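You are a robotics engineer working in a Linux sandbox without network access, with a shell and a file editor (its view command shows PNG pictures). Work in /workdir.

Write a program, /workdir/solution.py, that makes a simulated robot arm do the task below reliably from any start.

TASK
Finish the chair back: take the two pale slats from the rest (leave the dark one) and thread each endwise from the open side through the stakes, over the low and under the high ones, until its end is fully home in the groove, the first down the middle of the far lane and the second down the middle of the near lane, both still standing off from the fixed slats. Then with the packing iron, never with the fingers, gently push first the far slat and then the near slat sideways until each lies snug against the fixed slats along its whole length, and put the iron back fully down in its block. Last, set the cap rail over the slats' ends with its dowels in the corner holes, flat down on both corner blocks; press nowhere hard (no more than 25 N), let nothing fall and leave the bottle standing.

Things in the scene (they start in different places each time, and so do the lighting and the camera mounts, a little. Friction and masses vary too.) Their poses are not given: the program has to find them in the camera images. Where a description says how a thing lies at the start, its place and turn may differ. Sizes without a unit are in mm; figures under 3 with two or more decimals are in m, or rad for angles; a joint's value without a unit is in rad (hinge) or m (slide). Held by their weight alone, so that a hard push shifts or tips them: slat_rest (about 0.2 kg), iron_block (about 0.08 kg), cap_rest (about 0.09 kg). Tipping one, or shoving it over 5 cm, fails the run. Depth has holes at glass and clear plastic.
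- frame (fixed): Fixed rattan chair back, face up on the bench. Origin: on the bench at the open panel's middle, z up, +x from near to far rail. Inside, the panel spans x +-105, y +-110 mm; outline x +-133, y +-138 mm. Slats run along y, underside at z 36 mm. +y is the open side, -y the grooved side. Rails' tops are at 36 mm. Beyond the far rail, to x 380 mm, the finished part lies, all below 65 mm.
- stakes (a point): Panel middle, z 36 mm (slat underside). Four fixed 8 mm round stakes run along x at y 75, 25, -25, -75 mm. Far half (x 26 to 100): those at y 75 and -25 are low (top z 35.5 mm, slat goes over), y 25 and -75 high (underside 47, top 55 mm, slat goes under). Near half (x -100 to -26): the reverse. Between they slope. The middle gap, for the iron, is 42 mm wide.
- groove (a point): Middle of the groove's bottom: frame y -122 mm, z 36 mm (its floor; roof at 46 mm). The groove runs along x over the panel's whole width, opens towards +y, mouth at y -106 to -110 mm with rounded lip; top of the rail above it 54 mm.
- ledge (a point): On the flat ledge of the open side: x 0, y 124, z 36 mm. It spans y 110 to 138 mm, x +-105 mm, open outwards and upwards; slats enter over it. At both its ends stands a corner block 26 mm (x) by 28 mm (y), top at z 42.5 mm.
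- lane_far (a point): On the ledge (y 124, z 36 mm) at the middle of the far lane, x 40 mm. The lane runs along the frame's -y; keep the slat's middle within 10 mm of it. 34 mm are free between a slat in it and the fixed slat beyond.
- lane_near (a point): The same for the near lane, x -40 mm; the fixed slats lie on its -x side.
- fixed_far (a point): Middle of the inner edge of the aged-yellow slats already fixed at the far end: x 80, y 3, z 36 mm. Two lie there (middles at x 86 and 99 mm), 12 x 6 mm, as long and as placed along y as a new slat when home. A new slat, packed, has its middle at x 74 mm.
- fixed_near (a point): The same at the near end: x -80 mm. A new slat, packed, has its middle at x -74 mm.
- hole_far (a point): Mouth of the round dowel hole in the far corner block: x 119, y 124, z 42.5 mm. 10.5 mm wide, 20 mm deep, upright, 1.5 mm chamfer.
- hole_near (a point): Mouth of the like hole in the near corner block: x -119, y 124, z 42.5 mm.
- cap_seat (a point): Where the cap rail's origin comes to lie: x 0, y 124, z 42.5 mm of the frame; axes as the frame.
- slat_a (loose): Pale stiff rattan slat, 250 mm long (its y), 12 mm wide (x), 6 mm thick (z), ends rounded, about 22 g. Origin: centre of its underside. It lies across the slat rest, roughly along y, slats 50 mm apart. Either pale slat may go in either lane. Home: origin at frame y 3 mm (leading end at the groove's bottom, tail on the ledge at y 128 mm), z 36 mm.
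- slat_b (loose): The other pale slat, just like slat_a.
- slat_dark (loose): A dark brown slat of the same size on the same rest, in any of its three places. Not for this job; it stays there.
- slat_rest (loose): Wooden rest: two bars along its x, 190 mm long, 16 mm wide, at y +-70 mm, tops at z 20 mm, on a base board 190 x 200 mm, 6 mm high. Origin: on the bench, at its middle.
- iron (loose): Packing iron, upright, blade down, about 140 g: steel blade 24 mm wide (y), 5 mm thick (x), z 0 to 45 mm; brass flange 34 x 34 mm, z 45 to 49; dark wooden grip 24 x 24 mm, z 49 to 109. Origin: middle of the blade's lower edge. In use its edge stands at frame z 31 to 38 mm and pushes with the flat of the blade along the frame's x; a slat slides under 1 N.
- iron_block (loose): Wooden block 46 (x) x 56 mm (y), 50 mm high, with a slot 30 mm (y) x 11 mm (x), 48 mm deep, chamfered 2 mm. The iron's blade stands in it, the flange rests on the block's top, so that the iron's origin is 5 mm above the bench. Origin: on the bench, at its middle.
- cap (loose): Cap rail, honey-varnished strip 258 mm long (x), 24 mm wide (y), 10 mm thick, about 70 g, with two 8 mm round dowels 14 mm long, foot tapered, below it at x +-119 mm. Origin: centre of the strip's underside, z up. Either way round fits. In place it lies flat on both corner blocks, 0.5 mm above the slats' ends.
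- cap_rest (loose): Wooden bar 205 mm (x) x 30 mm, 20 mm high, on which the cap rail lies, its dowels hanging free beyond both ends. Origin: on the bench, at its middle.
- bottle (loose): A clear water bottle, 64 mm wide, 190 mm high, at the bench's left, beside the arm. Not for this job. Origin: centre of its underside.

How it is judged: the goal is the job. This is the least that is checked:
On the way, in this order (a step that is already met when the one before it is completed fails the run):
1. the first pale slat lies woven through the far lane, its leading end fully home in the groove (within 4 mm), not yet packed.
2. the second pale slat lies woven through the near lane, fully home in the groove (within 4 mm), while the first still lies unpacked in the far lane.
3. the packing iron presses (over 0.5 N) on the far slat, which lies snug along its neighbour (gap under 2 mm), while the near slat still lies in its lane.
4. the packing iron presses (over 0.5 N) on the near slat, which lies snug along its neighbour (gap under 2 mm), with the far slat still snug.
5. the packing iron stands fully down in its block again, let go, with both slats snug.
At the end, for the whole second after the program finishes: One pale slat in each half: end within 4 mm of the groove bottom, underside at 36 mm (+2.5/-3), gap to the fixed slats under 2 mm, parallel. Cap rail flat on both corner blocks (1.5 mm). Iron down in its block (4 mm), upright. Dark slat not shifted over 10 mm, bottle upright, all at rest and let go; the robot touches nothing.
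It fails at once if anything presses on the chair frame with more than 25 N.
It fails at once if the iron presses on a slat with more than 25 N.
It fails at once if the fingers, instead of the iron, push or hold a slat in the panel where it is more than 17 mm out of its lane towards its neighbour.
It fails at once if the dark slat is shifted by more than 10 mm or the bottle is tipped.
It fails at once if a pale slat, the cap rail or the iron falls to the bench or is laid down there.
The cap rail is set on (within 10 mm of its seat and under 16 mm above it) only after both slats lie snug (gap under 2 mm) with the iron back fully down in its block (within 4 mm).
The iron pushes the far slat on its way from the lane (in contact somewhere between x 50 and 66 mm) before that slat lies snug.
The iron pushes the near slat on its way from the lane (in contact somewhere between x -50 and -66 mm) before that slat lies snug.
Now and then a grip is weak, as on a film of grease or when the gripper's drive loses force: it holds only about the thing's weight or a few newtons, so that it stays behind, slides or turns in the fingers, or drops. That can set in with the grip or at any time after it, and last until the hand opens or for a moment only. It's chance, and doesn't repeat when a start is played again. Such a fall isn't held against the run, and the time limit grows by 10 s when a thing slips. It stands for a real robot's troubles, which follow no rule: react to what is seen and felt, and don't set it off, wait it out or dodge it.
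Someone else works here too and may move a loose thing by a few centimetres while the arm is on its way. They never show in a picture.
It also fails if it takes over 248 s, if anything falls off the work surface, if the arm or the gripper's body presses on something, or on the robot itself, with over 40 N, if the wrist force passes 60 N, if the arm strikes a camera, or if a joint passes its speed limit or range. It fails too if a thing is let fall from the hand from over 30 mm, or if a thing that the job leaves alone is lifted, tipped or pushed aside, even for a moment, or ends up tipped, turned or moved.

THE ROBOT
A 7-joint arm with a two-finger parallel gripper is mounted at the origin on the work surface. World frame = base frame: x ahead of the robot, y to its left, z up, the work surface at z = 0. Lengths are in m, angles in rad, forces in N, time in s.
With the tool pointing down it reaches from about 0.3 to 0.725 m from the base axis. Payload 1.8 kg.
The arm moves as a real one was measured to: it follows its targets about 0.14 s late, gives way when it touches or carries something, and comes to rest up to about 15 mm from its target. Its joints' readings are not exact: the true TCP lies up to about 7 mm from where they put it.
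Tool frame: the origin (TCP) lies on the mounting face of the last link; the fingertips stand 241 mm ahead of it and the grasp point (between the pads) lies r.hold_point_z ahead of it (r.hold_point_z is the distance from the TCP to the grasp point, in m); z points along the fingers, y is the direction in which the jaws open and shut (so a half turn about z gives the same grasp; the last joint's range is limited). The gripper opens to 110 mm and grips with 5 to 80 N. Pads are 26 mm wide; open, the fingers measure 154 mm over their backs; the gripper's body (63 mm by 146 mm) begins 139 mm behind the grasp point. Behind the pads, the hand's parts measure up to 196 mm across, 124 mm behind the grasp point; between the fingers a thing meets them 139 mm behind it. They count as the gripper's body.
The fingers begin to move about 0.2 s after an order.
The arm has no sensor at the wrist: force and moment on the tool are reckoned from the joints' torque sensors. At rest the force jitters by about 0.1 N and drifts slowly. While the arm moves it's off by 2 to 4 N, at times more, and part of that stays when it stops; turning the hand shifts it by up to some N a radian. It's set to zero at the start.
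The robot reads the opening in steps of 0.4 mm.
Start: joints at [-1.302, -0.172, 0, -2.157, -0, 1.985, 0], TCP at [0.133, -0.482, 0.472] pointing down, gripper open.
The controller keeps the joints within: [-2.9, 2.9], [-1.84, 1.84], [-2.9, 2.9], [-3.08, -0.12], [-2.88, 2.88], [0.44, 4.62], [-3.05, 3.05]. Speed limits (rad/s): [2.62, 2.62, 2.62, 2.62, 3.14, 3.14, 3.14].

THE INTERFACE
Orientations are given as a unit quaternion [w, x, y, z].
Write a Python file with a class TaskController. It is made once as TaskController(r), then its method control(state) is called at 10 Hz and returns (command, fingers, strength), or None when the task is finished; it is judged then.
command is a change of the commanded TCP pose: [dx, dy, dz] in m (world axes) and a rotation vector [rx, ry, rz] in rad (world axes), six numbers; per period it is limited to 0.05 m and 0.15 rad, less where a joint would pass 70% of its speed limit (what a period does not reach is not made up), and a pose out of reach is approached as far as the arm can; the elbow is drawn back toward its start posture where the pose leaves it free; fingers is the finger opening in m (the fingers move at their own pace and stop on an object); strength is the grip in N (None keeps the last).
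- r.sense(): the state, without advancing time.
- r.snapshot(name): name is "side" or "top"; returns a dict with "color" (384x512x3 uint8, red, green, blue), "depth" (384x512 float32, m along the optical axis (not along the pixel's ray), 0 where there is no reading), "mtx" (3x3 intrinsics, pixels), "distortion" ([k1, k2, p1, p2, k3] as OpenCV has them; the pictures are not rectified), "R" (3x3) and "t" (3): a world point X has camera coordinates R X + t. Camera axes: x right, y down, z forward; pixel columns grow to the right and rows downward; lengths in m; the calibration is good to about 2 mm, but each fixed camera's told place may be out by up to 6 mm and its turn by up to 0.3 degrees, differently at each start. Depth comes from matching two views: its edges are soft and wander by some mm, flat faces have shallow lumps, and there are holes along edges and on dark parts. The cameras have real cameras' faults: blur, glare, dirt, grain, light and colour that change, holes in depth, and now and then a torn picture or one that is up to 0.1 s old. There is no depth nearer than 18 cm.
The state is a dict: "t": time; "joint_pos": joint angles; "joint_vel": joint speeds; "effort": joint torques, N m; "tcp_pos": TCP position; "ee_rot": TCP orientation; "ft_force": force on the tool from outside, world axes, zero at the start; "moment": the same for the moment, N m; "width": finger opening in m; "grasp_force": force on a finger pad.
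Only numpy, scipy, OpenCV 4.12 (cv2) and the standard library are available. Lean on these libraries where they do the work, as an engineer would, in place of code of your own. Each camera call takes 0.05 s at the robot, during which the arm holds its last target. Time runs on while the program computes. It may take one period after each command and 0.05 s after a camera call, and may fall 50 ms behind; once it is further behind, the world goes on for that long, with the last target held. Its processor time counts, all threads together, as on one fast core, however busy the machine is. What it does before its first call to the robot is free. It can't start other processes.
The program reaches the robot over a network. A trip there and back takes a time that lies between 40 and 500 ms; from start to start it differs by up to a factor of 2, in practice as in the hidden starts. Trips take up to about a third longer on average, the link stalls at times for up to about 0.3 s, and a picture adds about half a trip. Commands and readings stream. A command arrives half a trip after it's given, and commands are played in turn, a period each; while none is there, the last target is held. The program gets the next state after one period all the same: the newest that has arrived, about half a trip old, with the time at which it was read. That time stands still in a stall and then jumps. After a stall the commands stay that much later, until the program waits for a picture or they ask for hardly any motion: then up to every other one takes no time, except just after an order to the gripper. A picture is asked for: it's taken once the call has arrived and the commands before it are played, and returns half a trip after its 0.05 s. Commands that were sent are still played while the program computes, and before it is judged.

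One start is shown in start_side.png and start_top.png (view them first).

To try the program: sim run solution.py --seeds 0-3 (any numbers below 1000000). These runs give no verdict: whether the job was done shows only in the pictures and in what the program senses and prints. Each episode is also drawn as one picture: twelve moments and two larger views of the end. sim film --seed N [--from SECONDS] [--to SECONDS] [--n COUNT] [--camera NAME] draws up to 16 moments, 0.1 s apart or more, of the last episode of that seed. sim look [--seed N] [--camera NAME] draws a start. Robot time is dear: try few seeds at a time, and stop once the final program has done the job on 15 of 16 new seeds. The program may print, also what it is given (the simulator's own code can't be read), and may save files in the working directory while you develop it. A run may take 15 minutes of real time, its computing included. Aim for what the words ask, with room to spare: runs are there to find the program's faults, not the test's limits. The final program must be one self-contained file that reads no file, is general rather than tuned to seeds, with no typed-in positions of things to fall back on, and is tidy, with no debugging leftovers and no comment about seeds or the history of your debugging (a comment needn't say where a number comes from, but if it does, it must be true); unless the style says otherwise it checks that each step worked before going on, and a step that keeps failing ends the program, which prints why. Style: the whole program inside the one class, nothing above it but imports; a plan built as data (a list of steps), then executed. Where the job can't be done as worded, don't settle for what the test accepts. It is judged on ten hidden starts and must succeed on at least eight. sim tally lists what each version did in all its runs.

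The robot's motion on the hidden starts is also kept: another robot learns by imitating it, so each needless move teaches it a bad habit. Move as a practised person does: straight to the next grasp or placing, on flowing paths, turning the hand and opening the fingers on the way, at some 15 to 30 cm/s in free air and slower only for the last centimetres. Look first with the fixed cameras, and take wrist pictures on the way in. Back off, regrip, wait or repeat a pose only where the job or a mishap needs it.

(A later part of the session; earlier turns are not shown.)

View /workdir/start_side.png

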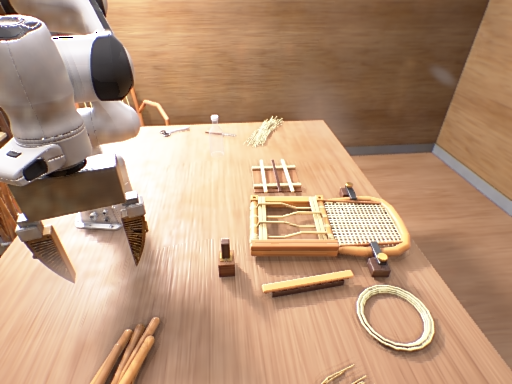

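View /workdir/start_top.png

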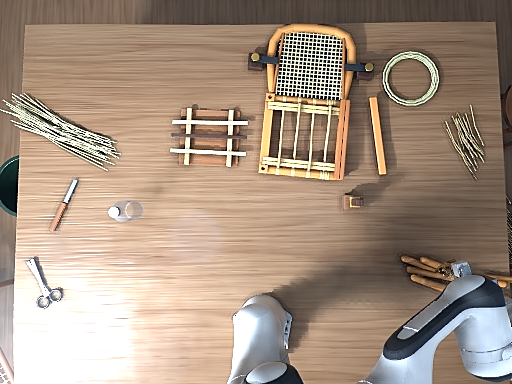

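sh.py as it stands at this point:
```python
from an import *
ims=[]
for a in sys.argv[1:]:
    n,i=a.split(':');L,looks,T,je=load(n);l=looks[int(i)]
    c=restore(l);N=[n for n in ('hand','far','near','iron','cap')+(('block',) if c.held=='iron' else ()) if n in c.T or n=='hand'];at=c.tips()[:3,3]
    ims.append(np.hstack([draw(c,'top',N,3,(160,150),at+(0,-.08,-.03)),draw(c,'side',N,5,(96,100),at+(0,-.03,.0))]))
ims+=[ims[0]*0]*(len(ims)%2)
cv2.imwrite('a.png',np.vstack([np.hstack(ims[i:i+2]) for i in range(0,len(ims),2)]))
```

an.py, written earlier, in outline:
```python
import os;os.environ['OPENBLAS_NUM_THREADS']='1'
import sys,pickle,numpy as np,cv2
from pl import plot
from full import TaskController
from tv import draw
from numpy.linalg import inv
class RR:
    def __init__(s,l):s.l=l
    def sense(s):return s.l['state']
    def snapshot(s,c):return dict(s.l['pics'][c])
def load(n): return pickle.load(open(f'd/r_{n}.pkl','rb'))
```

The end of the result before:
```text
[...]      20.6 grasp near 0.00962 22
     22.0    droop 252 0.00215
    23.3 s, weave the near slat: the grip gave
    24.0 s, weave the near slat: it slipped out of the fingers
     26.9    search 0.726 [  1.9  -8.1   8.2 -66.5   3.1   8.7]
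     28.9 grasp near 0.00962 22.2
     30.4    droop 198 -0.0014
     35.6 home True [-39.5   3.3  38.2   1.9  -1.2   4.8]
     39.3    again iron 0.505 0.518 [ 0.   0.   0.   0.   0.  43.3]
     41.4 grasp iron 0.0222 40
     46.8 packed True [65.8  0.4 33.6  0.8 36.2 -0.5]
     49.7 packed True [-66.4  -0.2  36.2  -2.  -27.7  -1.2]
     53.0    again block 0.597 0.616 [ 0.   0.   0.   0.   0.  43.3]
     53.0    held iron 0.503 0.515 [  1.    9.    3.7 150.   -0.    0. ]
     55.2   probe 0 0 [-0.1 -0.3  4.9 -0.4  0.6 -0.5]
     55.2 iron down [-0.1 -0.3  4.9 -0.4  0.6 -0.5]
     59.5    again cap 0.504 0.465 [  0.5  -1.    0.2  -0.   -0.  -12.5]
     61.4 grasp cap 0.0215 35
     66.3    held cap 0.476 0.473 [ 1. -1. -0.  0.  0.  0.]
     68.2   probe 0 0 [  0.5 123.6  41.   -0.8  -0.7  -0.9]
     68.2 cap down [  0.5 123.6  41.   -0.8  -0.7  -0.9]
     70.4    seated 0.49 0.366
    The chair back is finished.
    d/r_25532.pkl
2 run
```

```bash
cd /workdir; python3 an.py 28616 13 22.5; cp p.png p2.png; mv d/r_* old/; cat > cases.txt <<'E'
{2678:('iron',.7,.5,.03),13408:('iron',1.2,.5,.03),28616:('iron',1.7,.5,.03),10683:('iron',4,99,.0245),6912:('cap',.5,.5,.03),3809:('cap',1.2,.5,.03),17060:('cap',1.5,.5,.03),5954:('cap',2.8,.5,.03)}
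E
sim run slip.py --seeds 0-7 | grep -v -e drawn -e droop -e " rest " -e touch -e "grasp far" -e "grasp near"; python3 sh.py 2678:-1 13408:-1 28616:-1 10683:-1 6912:-1 3809:-1 17060:-1 5954:-1
```

View /workdir/a.png

View /workdir/p2.png

```text
seed 0: ran (41.24 s, 1.67 s of it while the program computed)
  peaks (forces smoothed over 0.04 s; joint_speed as a share of its limit): {'wrist_N': 7.61, 'joint_speed': 0.27}
  printed:
     15.0 home True [40.   2.3 37.7  1.3  0.2  2.2]
     26.7 home True [-39.8   2.5  38.    1.6  -0.8   4.3]
     31.0    again iron 0.566 0.566 [  0.    0.    0.   -0.   -0.  -16.2]
     32.8 grasp iron 0.0222 42.1
    33.7 s, pack the far slat: the grip gave
     34.1    held iron 0.257 0.565 [ -0.    0.  -34.5   0.    0.    0. ]
    34.8 s, pack the far slat: it slipped out of the fingers
    37.4 s, pack the far slat: cannot find the iron
    38.6 s, pack the far slat: cannot find the iron
    39.8 s, pack the far slat: cannot find the iron
    Stopped: could not pack the far slat in 5 attempts.
    d/r_2678.pkl
seed 1: ran (41.4 s, 1.63 s of it while the program computed)
  peaks (forces smoothed over 0.04 s; joint_speed as a share of its limit): {'wrist_N': 6.1, 'joint_speed': 0.49}
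  printed:
     15.6 home True [39.6  3.3 37.3  5.8  3.5  3.5]
     27.6 home True [-40.1   3.3  37.8   0.3  -0.2   0.3]
     31.6    again iron 0.516 0.5 [ 0.   0.   0.  -0.   0.  54.2]
     33.4 grasp iron 0.0222 40
    34.8 s, pack the far slat: the grip gave
     35.1    held iron 0.359 0.471 [   1.   -21.    -4.2 -300.    -0.    -0. ]
    35.8 s, pack the far slat: it slipped out of the fingers
    37.6 s, pack the far slat: cannot find the iron
    38.8 s, pack the far slat: cannot find the iron
    39.9 s, pack the far slat: cannot find the iron
    Stopped: could not pack the far slat in 5 attempts.
    d/r_13408.pkl
seed 2: ran (55.0 s, 2.33 s of it while the program computed)
  peaks (forces smoothed over 0.04 s; joint_speed as a share of its limit): {'wrist_N': 8.36, 'joint_speed': 0.27}; upsets: ['bottle was moved 19 mm at 5.3 s']
  printed:
    9.3 s, weave the far slat: the grip gave
     12.8    search 0.737 [0. 0. 0. 0. 0. 0.]
     21.8 home True [40.5 12.2 38.4  1.8 -2.1  3.7]
    27.6 s, weave the near slat: the grip gave
    28.0 s, weave the near slat: it slipped out of the fingers
     30.1    search 0.741 [-0.1  2.   0.   0.   0.   0. ]
     39.4 home True [-39.5   1.   38.3   1.8  -2.1   3. ]
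     43.0    again iron 0.452 0.452 [0. 0. 0. 0. 0. 0.]
     44.9 grasp iron 0.0218 40
    46.9 s, pack the far slat: the grip gave
     47.4    held iron 0.198 0.225 [  2.    8.2  -5.4 150.   -0.   -0. ]
    48.3 s, pack the far slat: it slipped out of the fingers
    50.8 s, pack the far slat: cannot find the iron
    52.1 s, pack the far slat: cannot find the iron
    53.4 s, pack the far slat: cannot find the iron
    Stopped: could not pack the far slat in 5 attempts.
    d/r_28616.pkl
seed 3: ran (62.95 s, 2.25 s of it while the program computed)
  peaks (forces smoothed over 0.04 s; joint_speed as a share of its limit): {'wrist_N': 16.7, 'joint_speed': 0.63}; upsets: ['bottle was moved 25 mm at 7.0 s']
  printed:
    Traceback (most recent call last):
      File "/workdir/slip.py", line 1113, in control
        try: o=Base.control(s,st)
               ~~~~~~~~~~~~^^^^^^
      File "/workdir/slip.py", line 102, in control
        command = next(self.running, None)
      File "/workdir/slip.py", line 112, in execute
        yield from step(*arguments)
      File "/workdir/slip.py", line 162, in pack
        yield from self.fetch_iron()
      File "/workdir/slip.py", line 256, in fetch_iron
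        yield from self.approach(.05, *self.climb(.11), (self.above(grip(), .085), .28), (self.above(grip(), .062), .14))
      File "/workdir/slip.py", line 360, in approach
        yield from self.move(*legs, blend=.7)
      File "/workdir/slip.py", line 1047, in move
        yield self.servo(*pair)
              ~~~~~~~~~~^^^^^^^
      File "/workdir/slip.py", line 977, in servo
    ValueError: f(a) and f(b) must have different signs
    8.8 s, weave the far slat: the grip gave
    9.1 s, weave the far slat: it slipped out of the fingers
     11.2    search 0.705 [0. 0. 0. 0. 0. 0.]
     19.1 home True [40.3 11.6 37.6  2.6  0.2  2.8]
     30.4 home True [-39.7   1.9  37.7   2.2   0.    4.4]
     34.0    again iron 0.472 0.472 [0. 0. 0. 0. 0. 0.]
     35.8 grasp iron 0.0222 42.2
    37.9 s, pack the far slat: the grip gave
     38.3    held iron 0.467 0.5 [ 0.   0.  -2.2  0.   0.   0. ]
     41.8    again block 0.521 0.521 [0. 0. 0. 0. 0. 0.]
     41.8    held iron 0.328 0.46 [ -1.5   9.9 -17.2 150.   -0.    0. ]
     43.6   probe 0 0 [-4.  -5.7 17.5 -9.6  0.9 -2.7]
     43.6 iron down [-4.  -5.7 17.5 -9.6  0.9 -2.7]
     46.3    again iron 0.349 0.322 [  -5.5   21.5   -0.    -0.    -0.  -303.3]
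     48.3 grasp iron 0.0259 40.1
     54.7 packed False [100.2  -0.1  33.7  -0.2   0.3  -0.4]
    54.7 s, pack the far slat: the iron did not stop where the slat is snug
     55.1    held iron 0.365 0.467 [   2.   -16.9    9.2 -300.     0.     0. ]
     58.4    again block 0.595 0.609 [ 2.  -0.5 -0.   0.   0.  43.3]
     58.4    held iron 0.389 0.473 [  -1.   -13.4   10.4 -300.     0.     0. ]
     60.6   probe 0 0 [ -0.2  -9.6  21.6 -14.1  -7.7 -17.4]
     60.6 iron down [ -0.2  -9.6  21.6 -14.1  -7.7 -17.4]
    Traceback (most recent call last):
      File "/workdir/slip.py", line 1113, in control
        try: o=Base.control(s,st)
               ~~~~~~~~~~~~^^^^^^
      File "/workdir/slip.py", line 102, in control
        command = next(self.running, None)
      File "/workdir/slip.py", line 112, in execute
        yield from step(*arguments)
      File "/workdir/slip.py", line 162, in pack
        yield from self.fetch_iron()
      File "/workdir/slip.py", line 256, in fetch_iron
        yield from self.approach(.05, *self.climb(.11), (self.above(grip(), .085), .28), (self.above(grip(), .062), .14))
      File "/workdir/slip.py", line 360, in approach
        yield from self.move(*legs, blend=.7)
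      File "/workdir/slip.py", line 1047, in move
        yield self.servo(*pair)
              ~~~~~~~~~~^^^^^^^
      File "/workdir/slip.py", line 977, in servo
    ValueError: f(a) and f(b) must have different signs
    
    d/r_10683.pkl
seed 4: ran (71.94 s, 1.97 s of it while the program computed)
  peaks (forces smoothed over 0.04 s; joint_speed as a share of its limit): {'wrist_N': 10.46, 'joint_speed': 0.3}
  printed:
     15.4 home True [40.   1.5 37.8  0.5  0.  -0. ]
     27.5 home True [-40.    2.1  37.8   1.1  -0.2   0.2]
     31.4    again iron 0.436 0.436 [0. 0. 0. 0. 0. 0.]
     33.4 grasp iron 0.0222 40
     38.7 packed True [66.5 -0.  33.7 -0.4 27.4  0.2]
     41.4 packed True [-66.   -0.1  35.8  -0.4 -25.9  -0.3]
     44.8    again block 0.538 0.534 [ 0.7 -1.9  0.   0.   0.   0. ]
     44.8    held iron 0.37 0.42 [ 2.  -0.   2.2  0.   0.   0. ]
     47.0   probe 0 0 [ 0.1  0.1  4.8  0.4  0.1 -0.1]
     47.0 iron down [ 0.1  0.1  4.8  0.4  0.1 -0.1]
     51.1    again cap 0.507 0.514 [-1.9 -1.9  0.1 -0.   0.   2.5]
     52.6 grasp cap 0.0215 35
    53.4 s, set the cap rail: the grip gave
    54.2 s, set the cap rail: it slipped out of the fingers
     61.3    again cap 0.427 0.438 [  1.   -0.1  -0.   -0.    0.  -20. ]
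     63.0 grasp cap 0.00888 35
     66.5    held cap 0.336 0.369 [  1.   -0.8  -0.  100.    0.    0. ]
     68.4   probe 0 0 [  0.2 124.1  41.9   1.   -0.1   0.2]
     68.4 cap down [  0.2 124.1  41.9   1.   -0.1   0.2]
     70.5    seated 0.326 0.313
    The chair back is finished.
    d/r_6912.pkl
seed 5: ran (64.16 s, 2.57 s of it while the program computed)
  peaks (forces smoothed over 0.04 s; joint_speed as a share of its limit): {'wrist_N': 6.92, 'joint_speed': 0.31}
  printed:
     15.2 home True [39.7  2.9 37.5  6.6  1.4  1.6]
     27.2 home True [-39.7   3.4  37.8   0.8   0.1   3.7]
     31.1    again iron 0.601 0.601 [0. 0. 0. 0. 0. 0.]
     33.0 grasp iron 0.0222 40
     38.2 packed True [65.7  0.3 33.7  3.4 31.2 -1. ]
     40.9 packed True [-67.   -0.5  35.3  -4.  -21.9   0.6]
     44.1    again block 0.66 0.641 [ 1.  -2.3  0.   0.   0.   0. ]
     44.1    held iron 0.447 0.477 [   1.5  -18.7  -12.3 -300.     0.     0. ]
     46.2   probe 0 0 [-0.1  0.2  4.8  0.5  0.9 -0. ]
     46.2 iron down [-0.1  0.2  4.8  0.5  0.9 -0. ]
     50.8    again cap 0.57 0.584 [-1.3 -0.9  0.1 -0.  -0.1  7.5]
     52.4 grasp cap 0.0215 35
    54.8 s, set the cap rail: it slipped out of the fingers
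    57.9 s, set the cap rail: cannot find the cap rail
    59.4 s, set the cap rail: cannot find the cap rail
    60.9 s, set the cap rail: cannot find the cap rail
    62.4 s, set the cap rail: cannot find the cap rail
    Stopped: could not set the cap rail in 5 attempts.
    d/r_3809.pkl
seed 6: ran (61.5 s, 2.16 s of it while the program computed)
  peaks (forces smoothed over 0.04 s; joint_speed as a share of its limit): {'wrist_N': 6.57, 'joint_speed': 0.23}
  printed:
     15.7 home True [40.1  2.6 37.8  0.9  0.1  2.5]
     28.0 home True [-39.5   3.1  38.1   2.2  -1.4   4.4]
     32.0    again iron 0.437 0.402 [ 0.7  6.2 -0.   0.   0.   0. ]
     33.9 grasp iron 0.0218 40
     39.2 packed True [66.8 -0.1 33.6 -0.3 24.2  0.9]
     41.9 packed True [-65.7   0.1  35.5  -1.1 -24.3  -0.1]
     45.7    again block 0.542 0.542 [0. 0. 0. 0. 0. 0.]
     45.7    held iron 0.437 0.458 [-1.  -0.   2.2  0.   0.   0. ]
     47.8   probe 0 0 [-0.1  0.3  4.9  0.7  0.7  0. ]
     47.8 iron down [-0.1  0.3  4.9  0.7  0.7  0. ]
     52.2    again cap 0.586 0.581 [-0.7 -1.1  0.  -0.  -0.1  0. ]
     53.8 grasp cap 0.0215 35
    54.0 s, set the cap rail: the grip gave
    54.4 s, set the cap rail: it slipped out of the fingers
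    56.8 s, set the cap rail: cannot find the cap rail
    58.3 s, set the cap rail: cannot find the cap rail
    59.8 s, set the cap rail: cannot find the cap rail
    Stopped: could not set the cap rail in 5 attempts.
    d/r_17060.pkl
seed 7: ran (66.04 s, 2.58 s of it while the program computed)
  peaks (forces smoothed over 0.04 s; joint_speed as a share of its limit): {'wrist_N': 7.93, 'joint_speed': 0.24}
  printed:
     14.8 home True [39.7  1.6 37.5  7.1  1.5  2.3]
     26.5 home True [-39.7   3.   37.7   1.    0.1   3.8]
     30.5    again iron 0.577 0.577 [ 0.   0.   0.   0.   0.  32.5]
     32.6 grasp iron 0.0218 40
     38.2 packed True [66.9  0.1 33.6  1.9 32.3  0.1]
     40.8 packed True [-65.8  -0.1  35.1  -2.9 -20.1   0.8]
     44.4    again block 0.585 0.593 [-0.2 -1.3  0.   0.   0.   0. ]
     44.4    held iron 0.522 0.513 [ -1.   18.9   3.  300.    0.    0. ]
     46.5   probe 0 0 [-0.1  0.2  4.8  0.6  0.8 -0. ]
     46.5 iron down [-0.1  0.2  4.8  0.6  0.8 -0. ]
     51.3    again cap 0.541 0.565 [-0.6 -0.3  0.  -0.  -0.   0. ]
     52.9 grasp cap 0.0215 35
     56.3    held cap 0.31 0.339 [  0.    8.3   0.9 200.   -0.   -0. ]
    57.0 s, set the cap rail: it slipped out of the fingers
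    59.6 s, set the cap rail: cannot find the cap rail
    61.2 s, set the cap rail: cannot find the cap rail
    62.8 s, set the cap rail: cannot find the cap rail
    64.3 s, set the cap rail: cannot find the cap rail
    Stopped: could not set the cap rail in 5 attempts.
    d/r_5954.pkl
8 run
```

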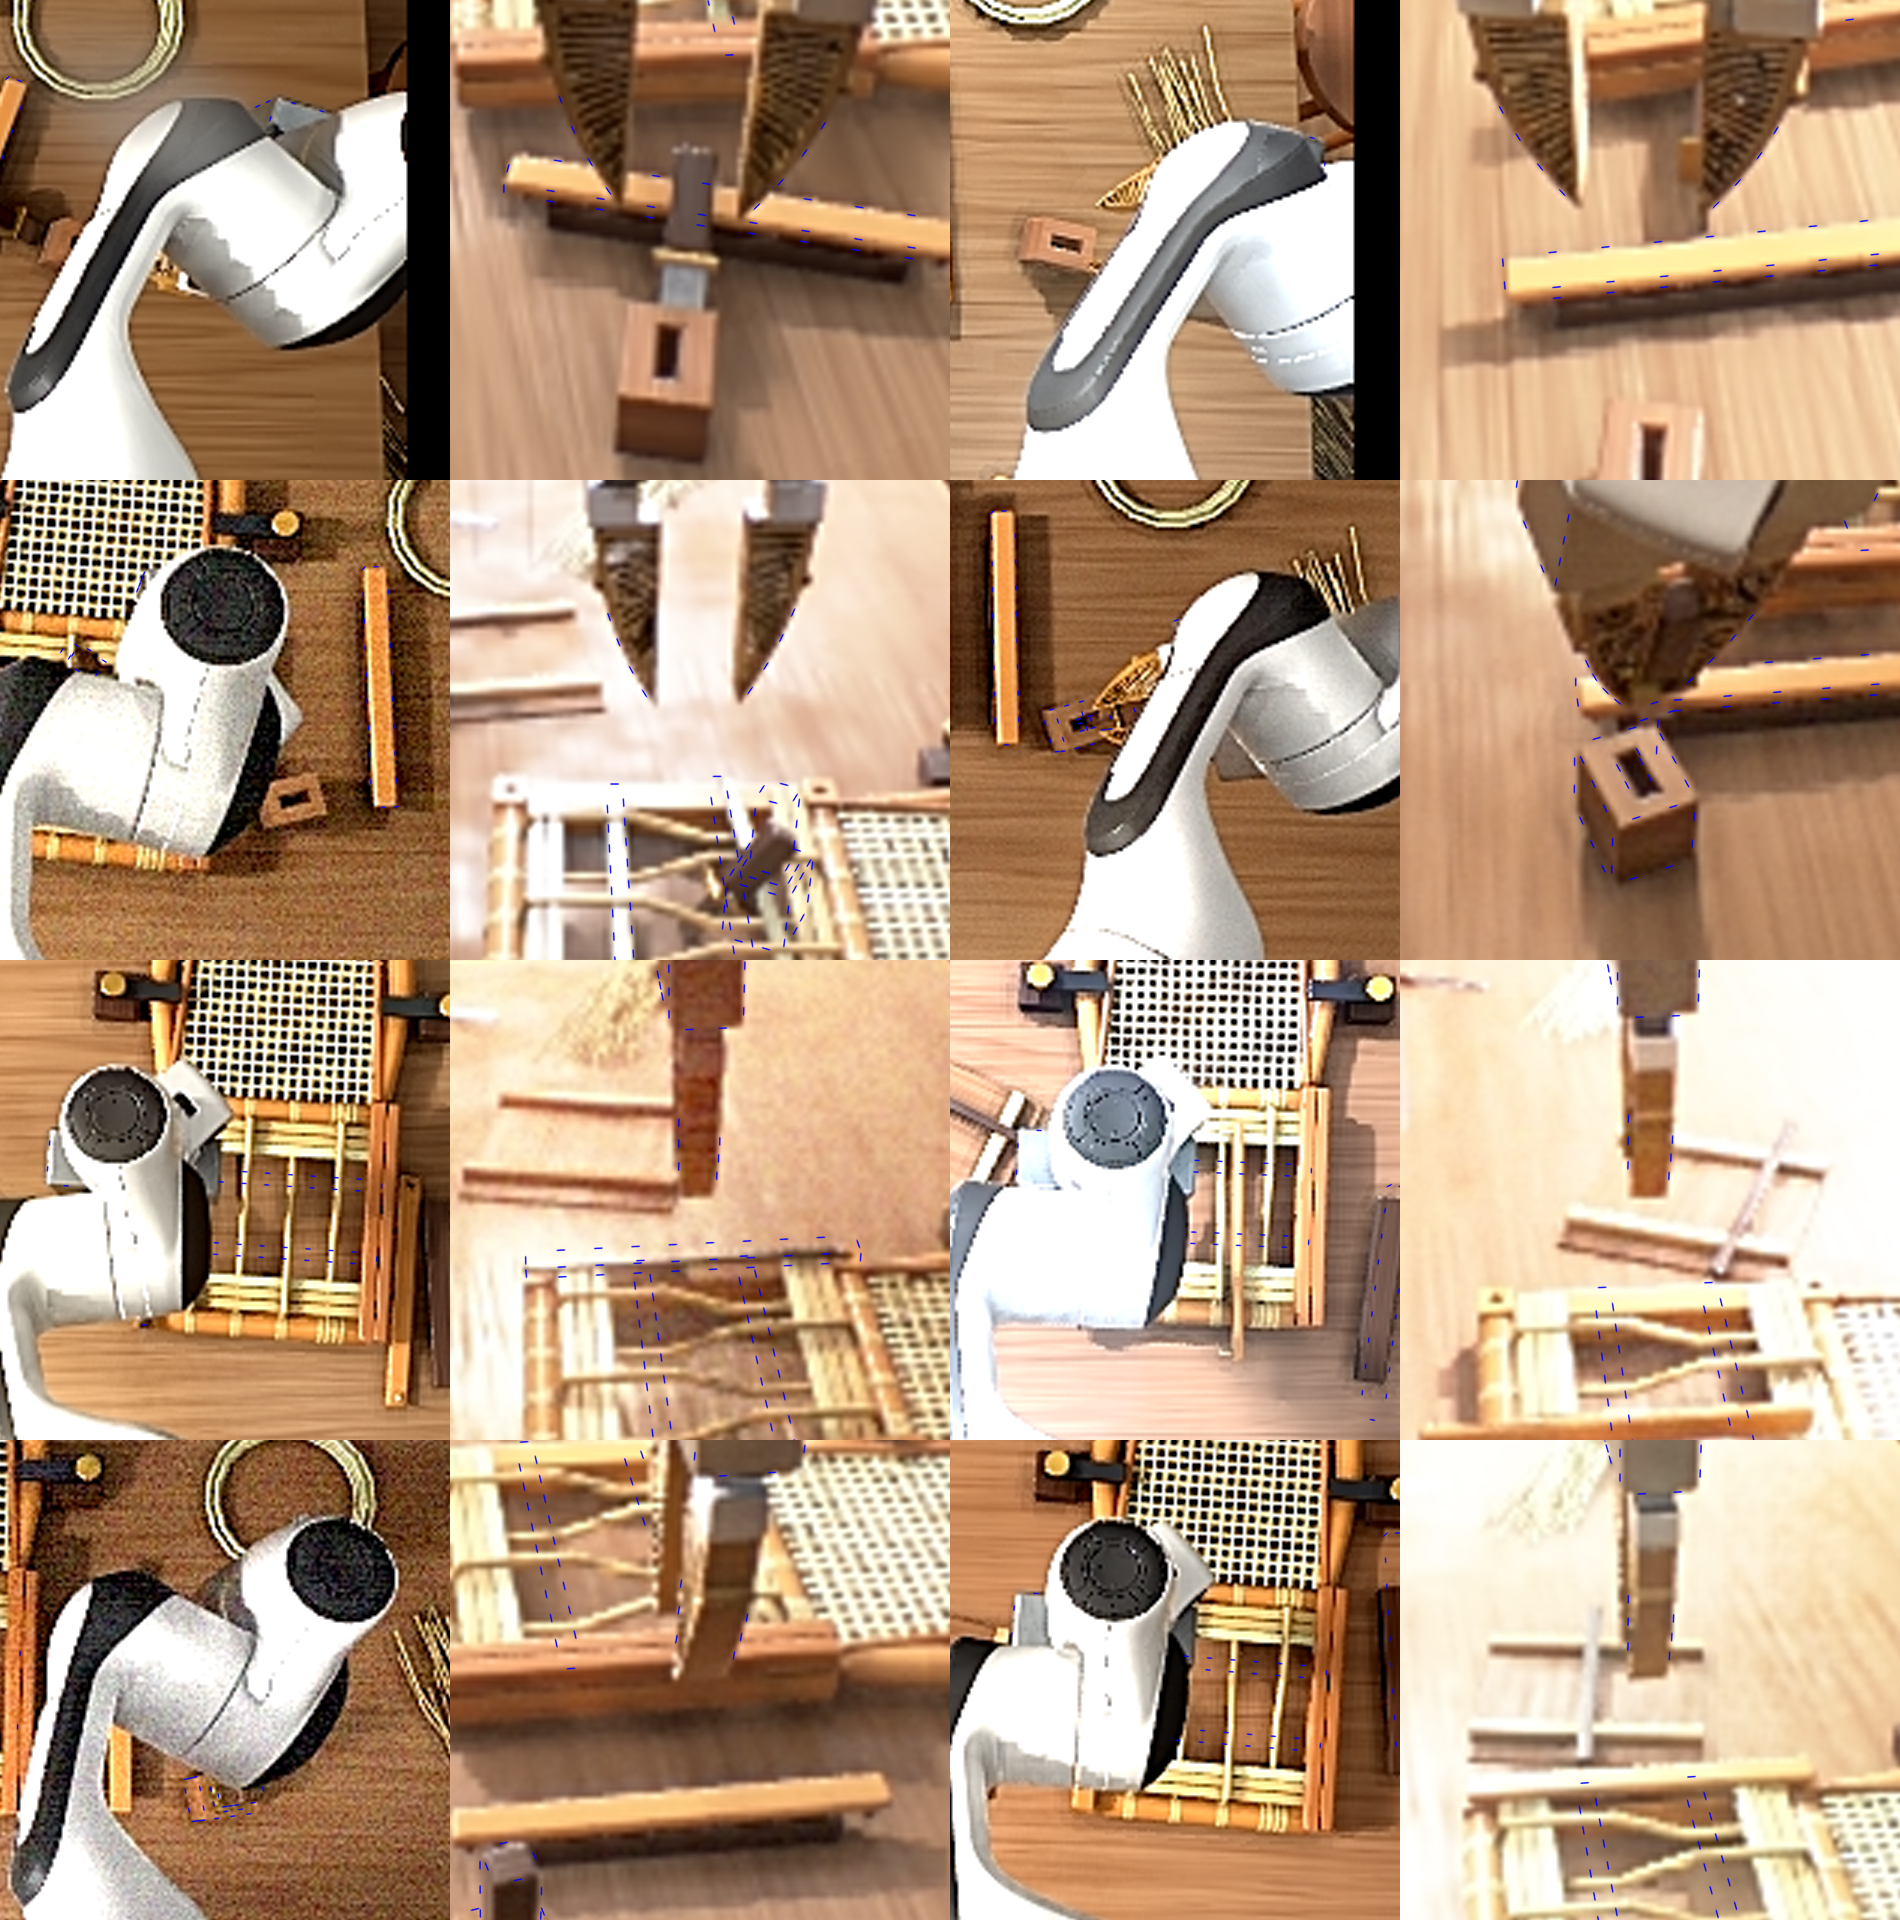

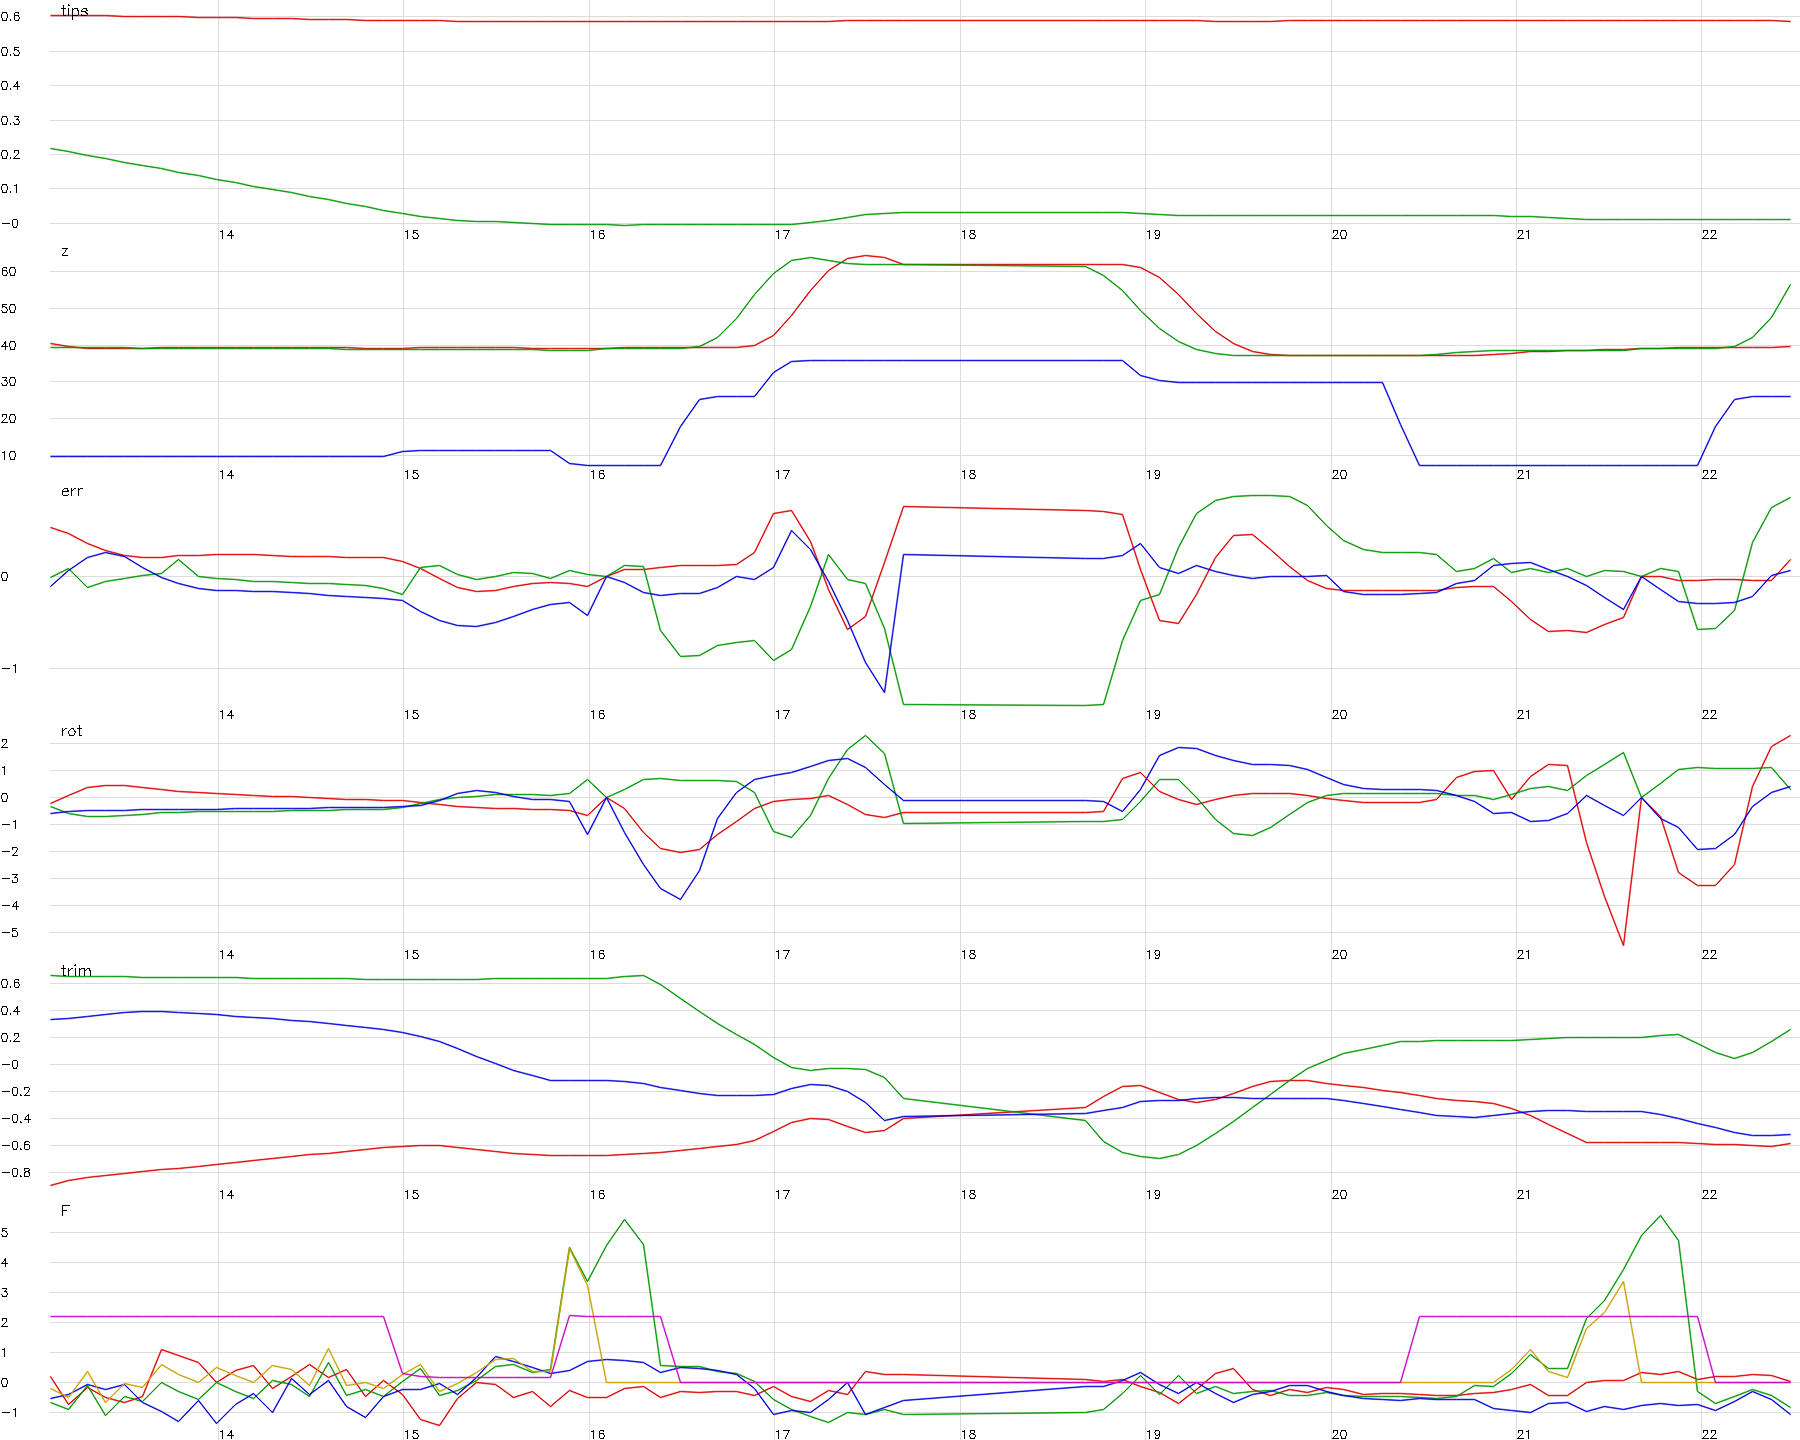

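```bash
cd /workdir; cat > hm.py <<'E'
from an import *
ims=[]
for n in (28616,10683):
    L,K,T,je=load(n);row=[]
    for i in range(1,6):
        c=restore(K[i]);row.append(np.vstack([draw(c,'top',['far'],4,(50,96)),draw(c,'side',['far'],4,(70,96))]))
    ims.append(np.hstack(row))
cv2.imwrite('a.png',np.vstack(ims))
E
python3 hm.py; python3 an.py 28616 14 23
```

View /workdir/a.png

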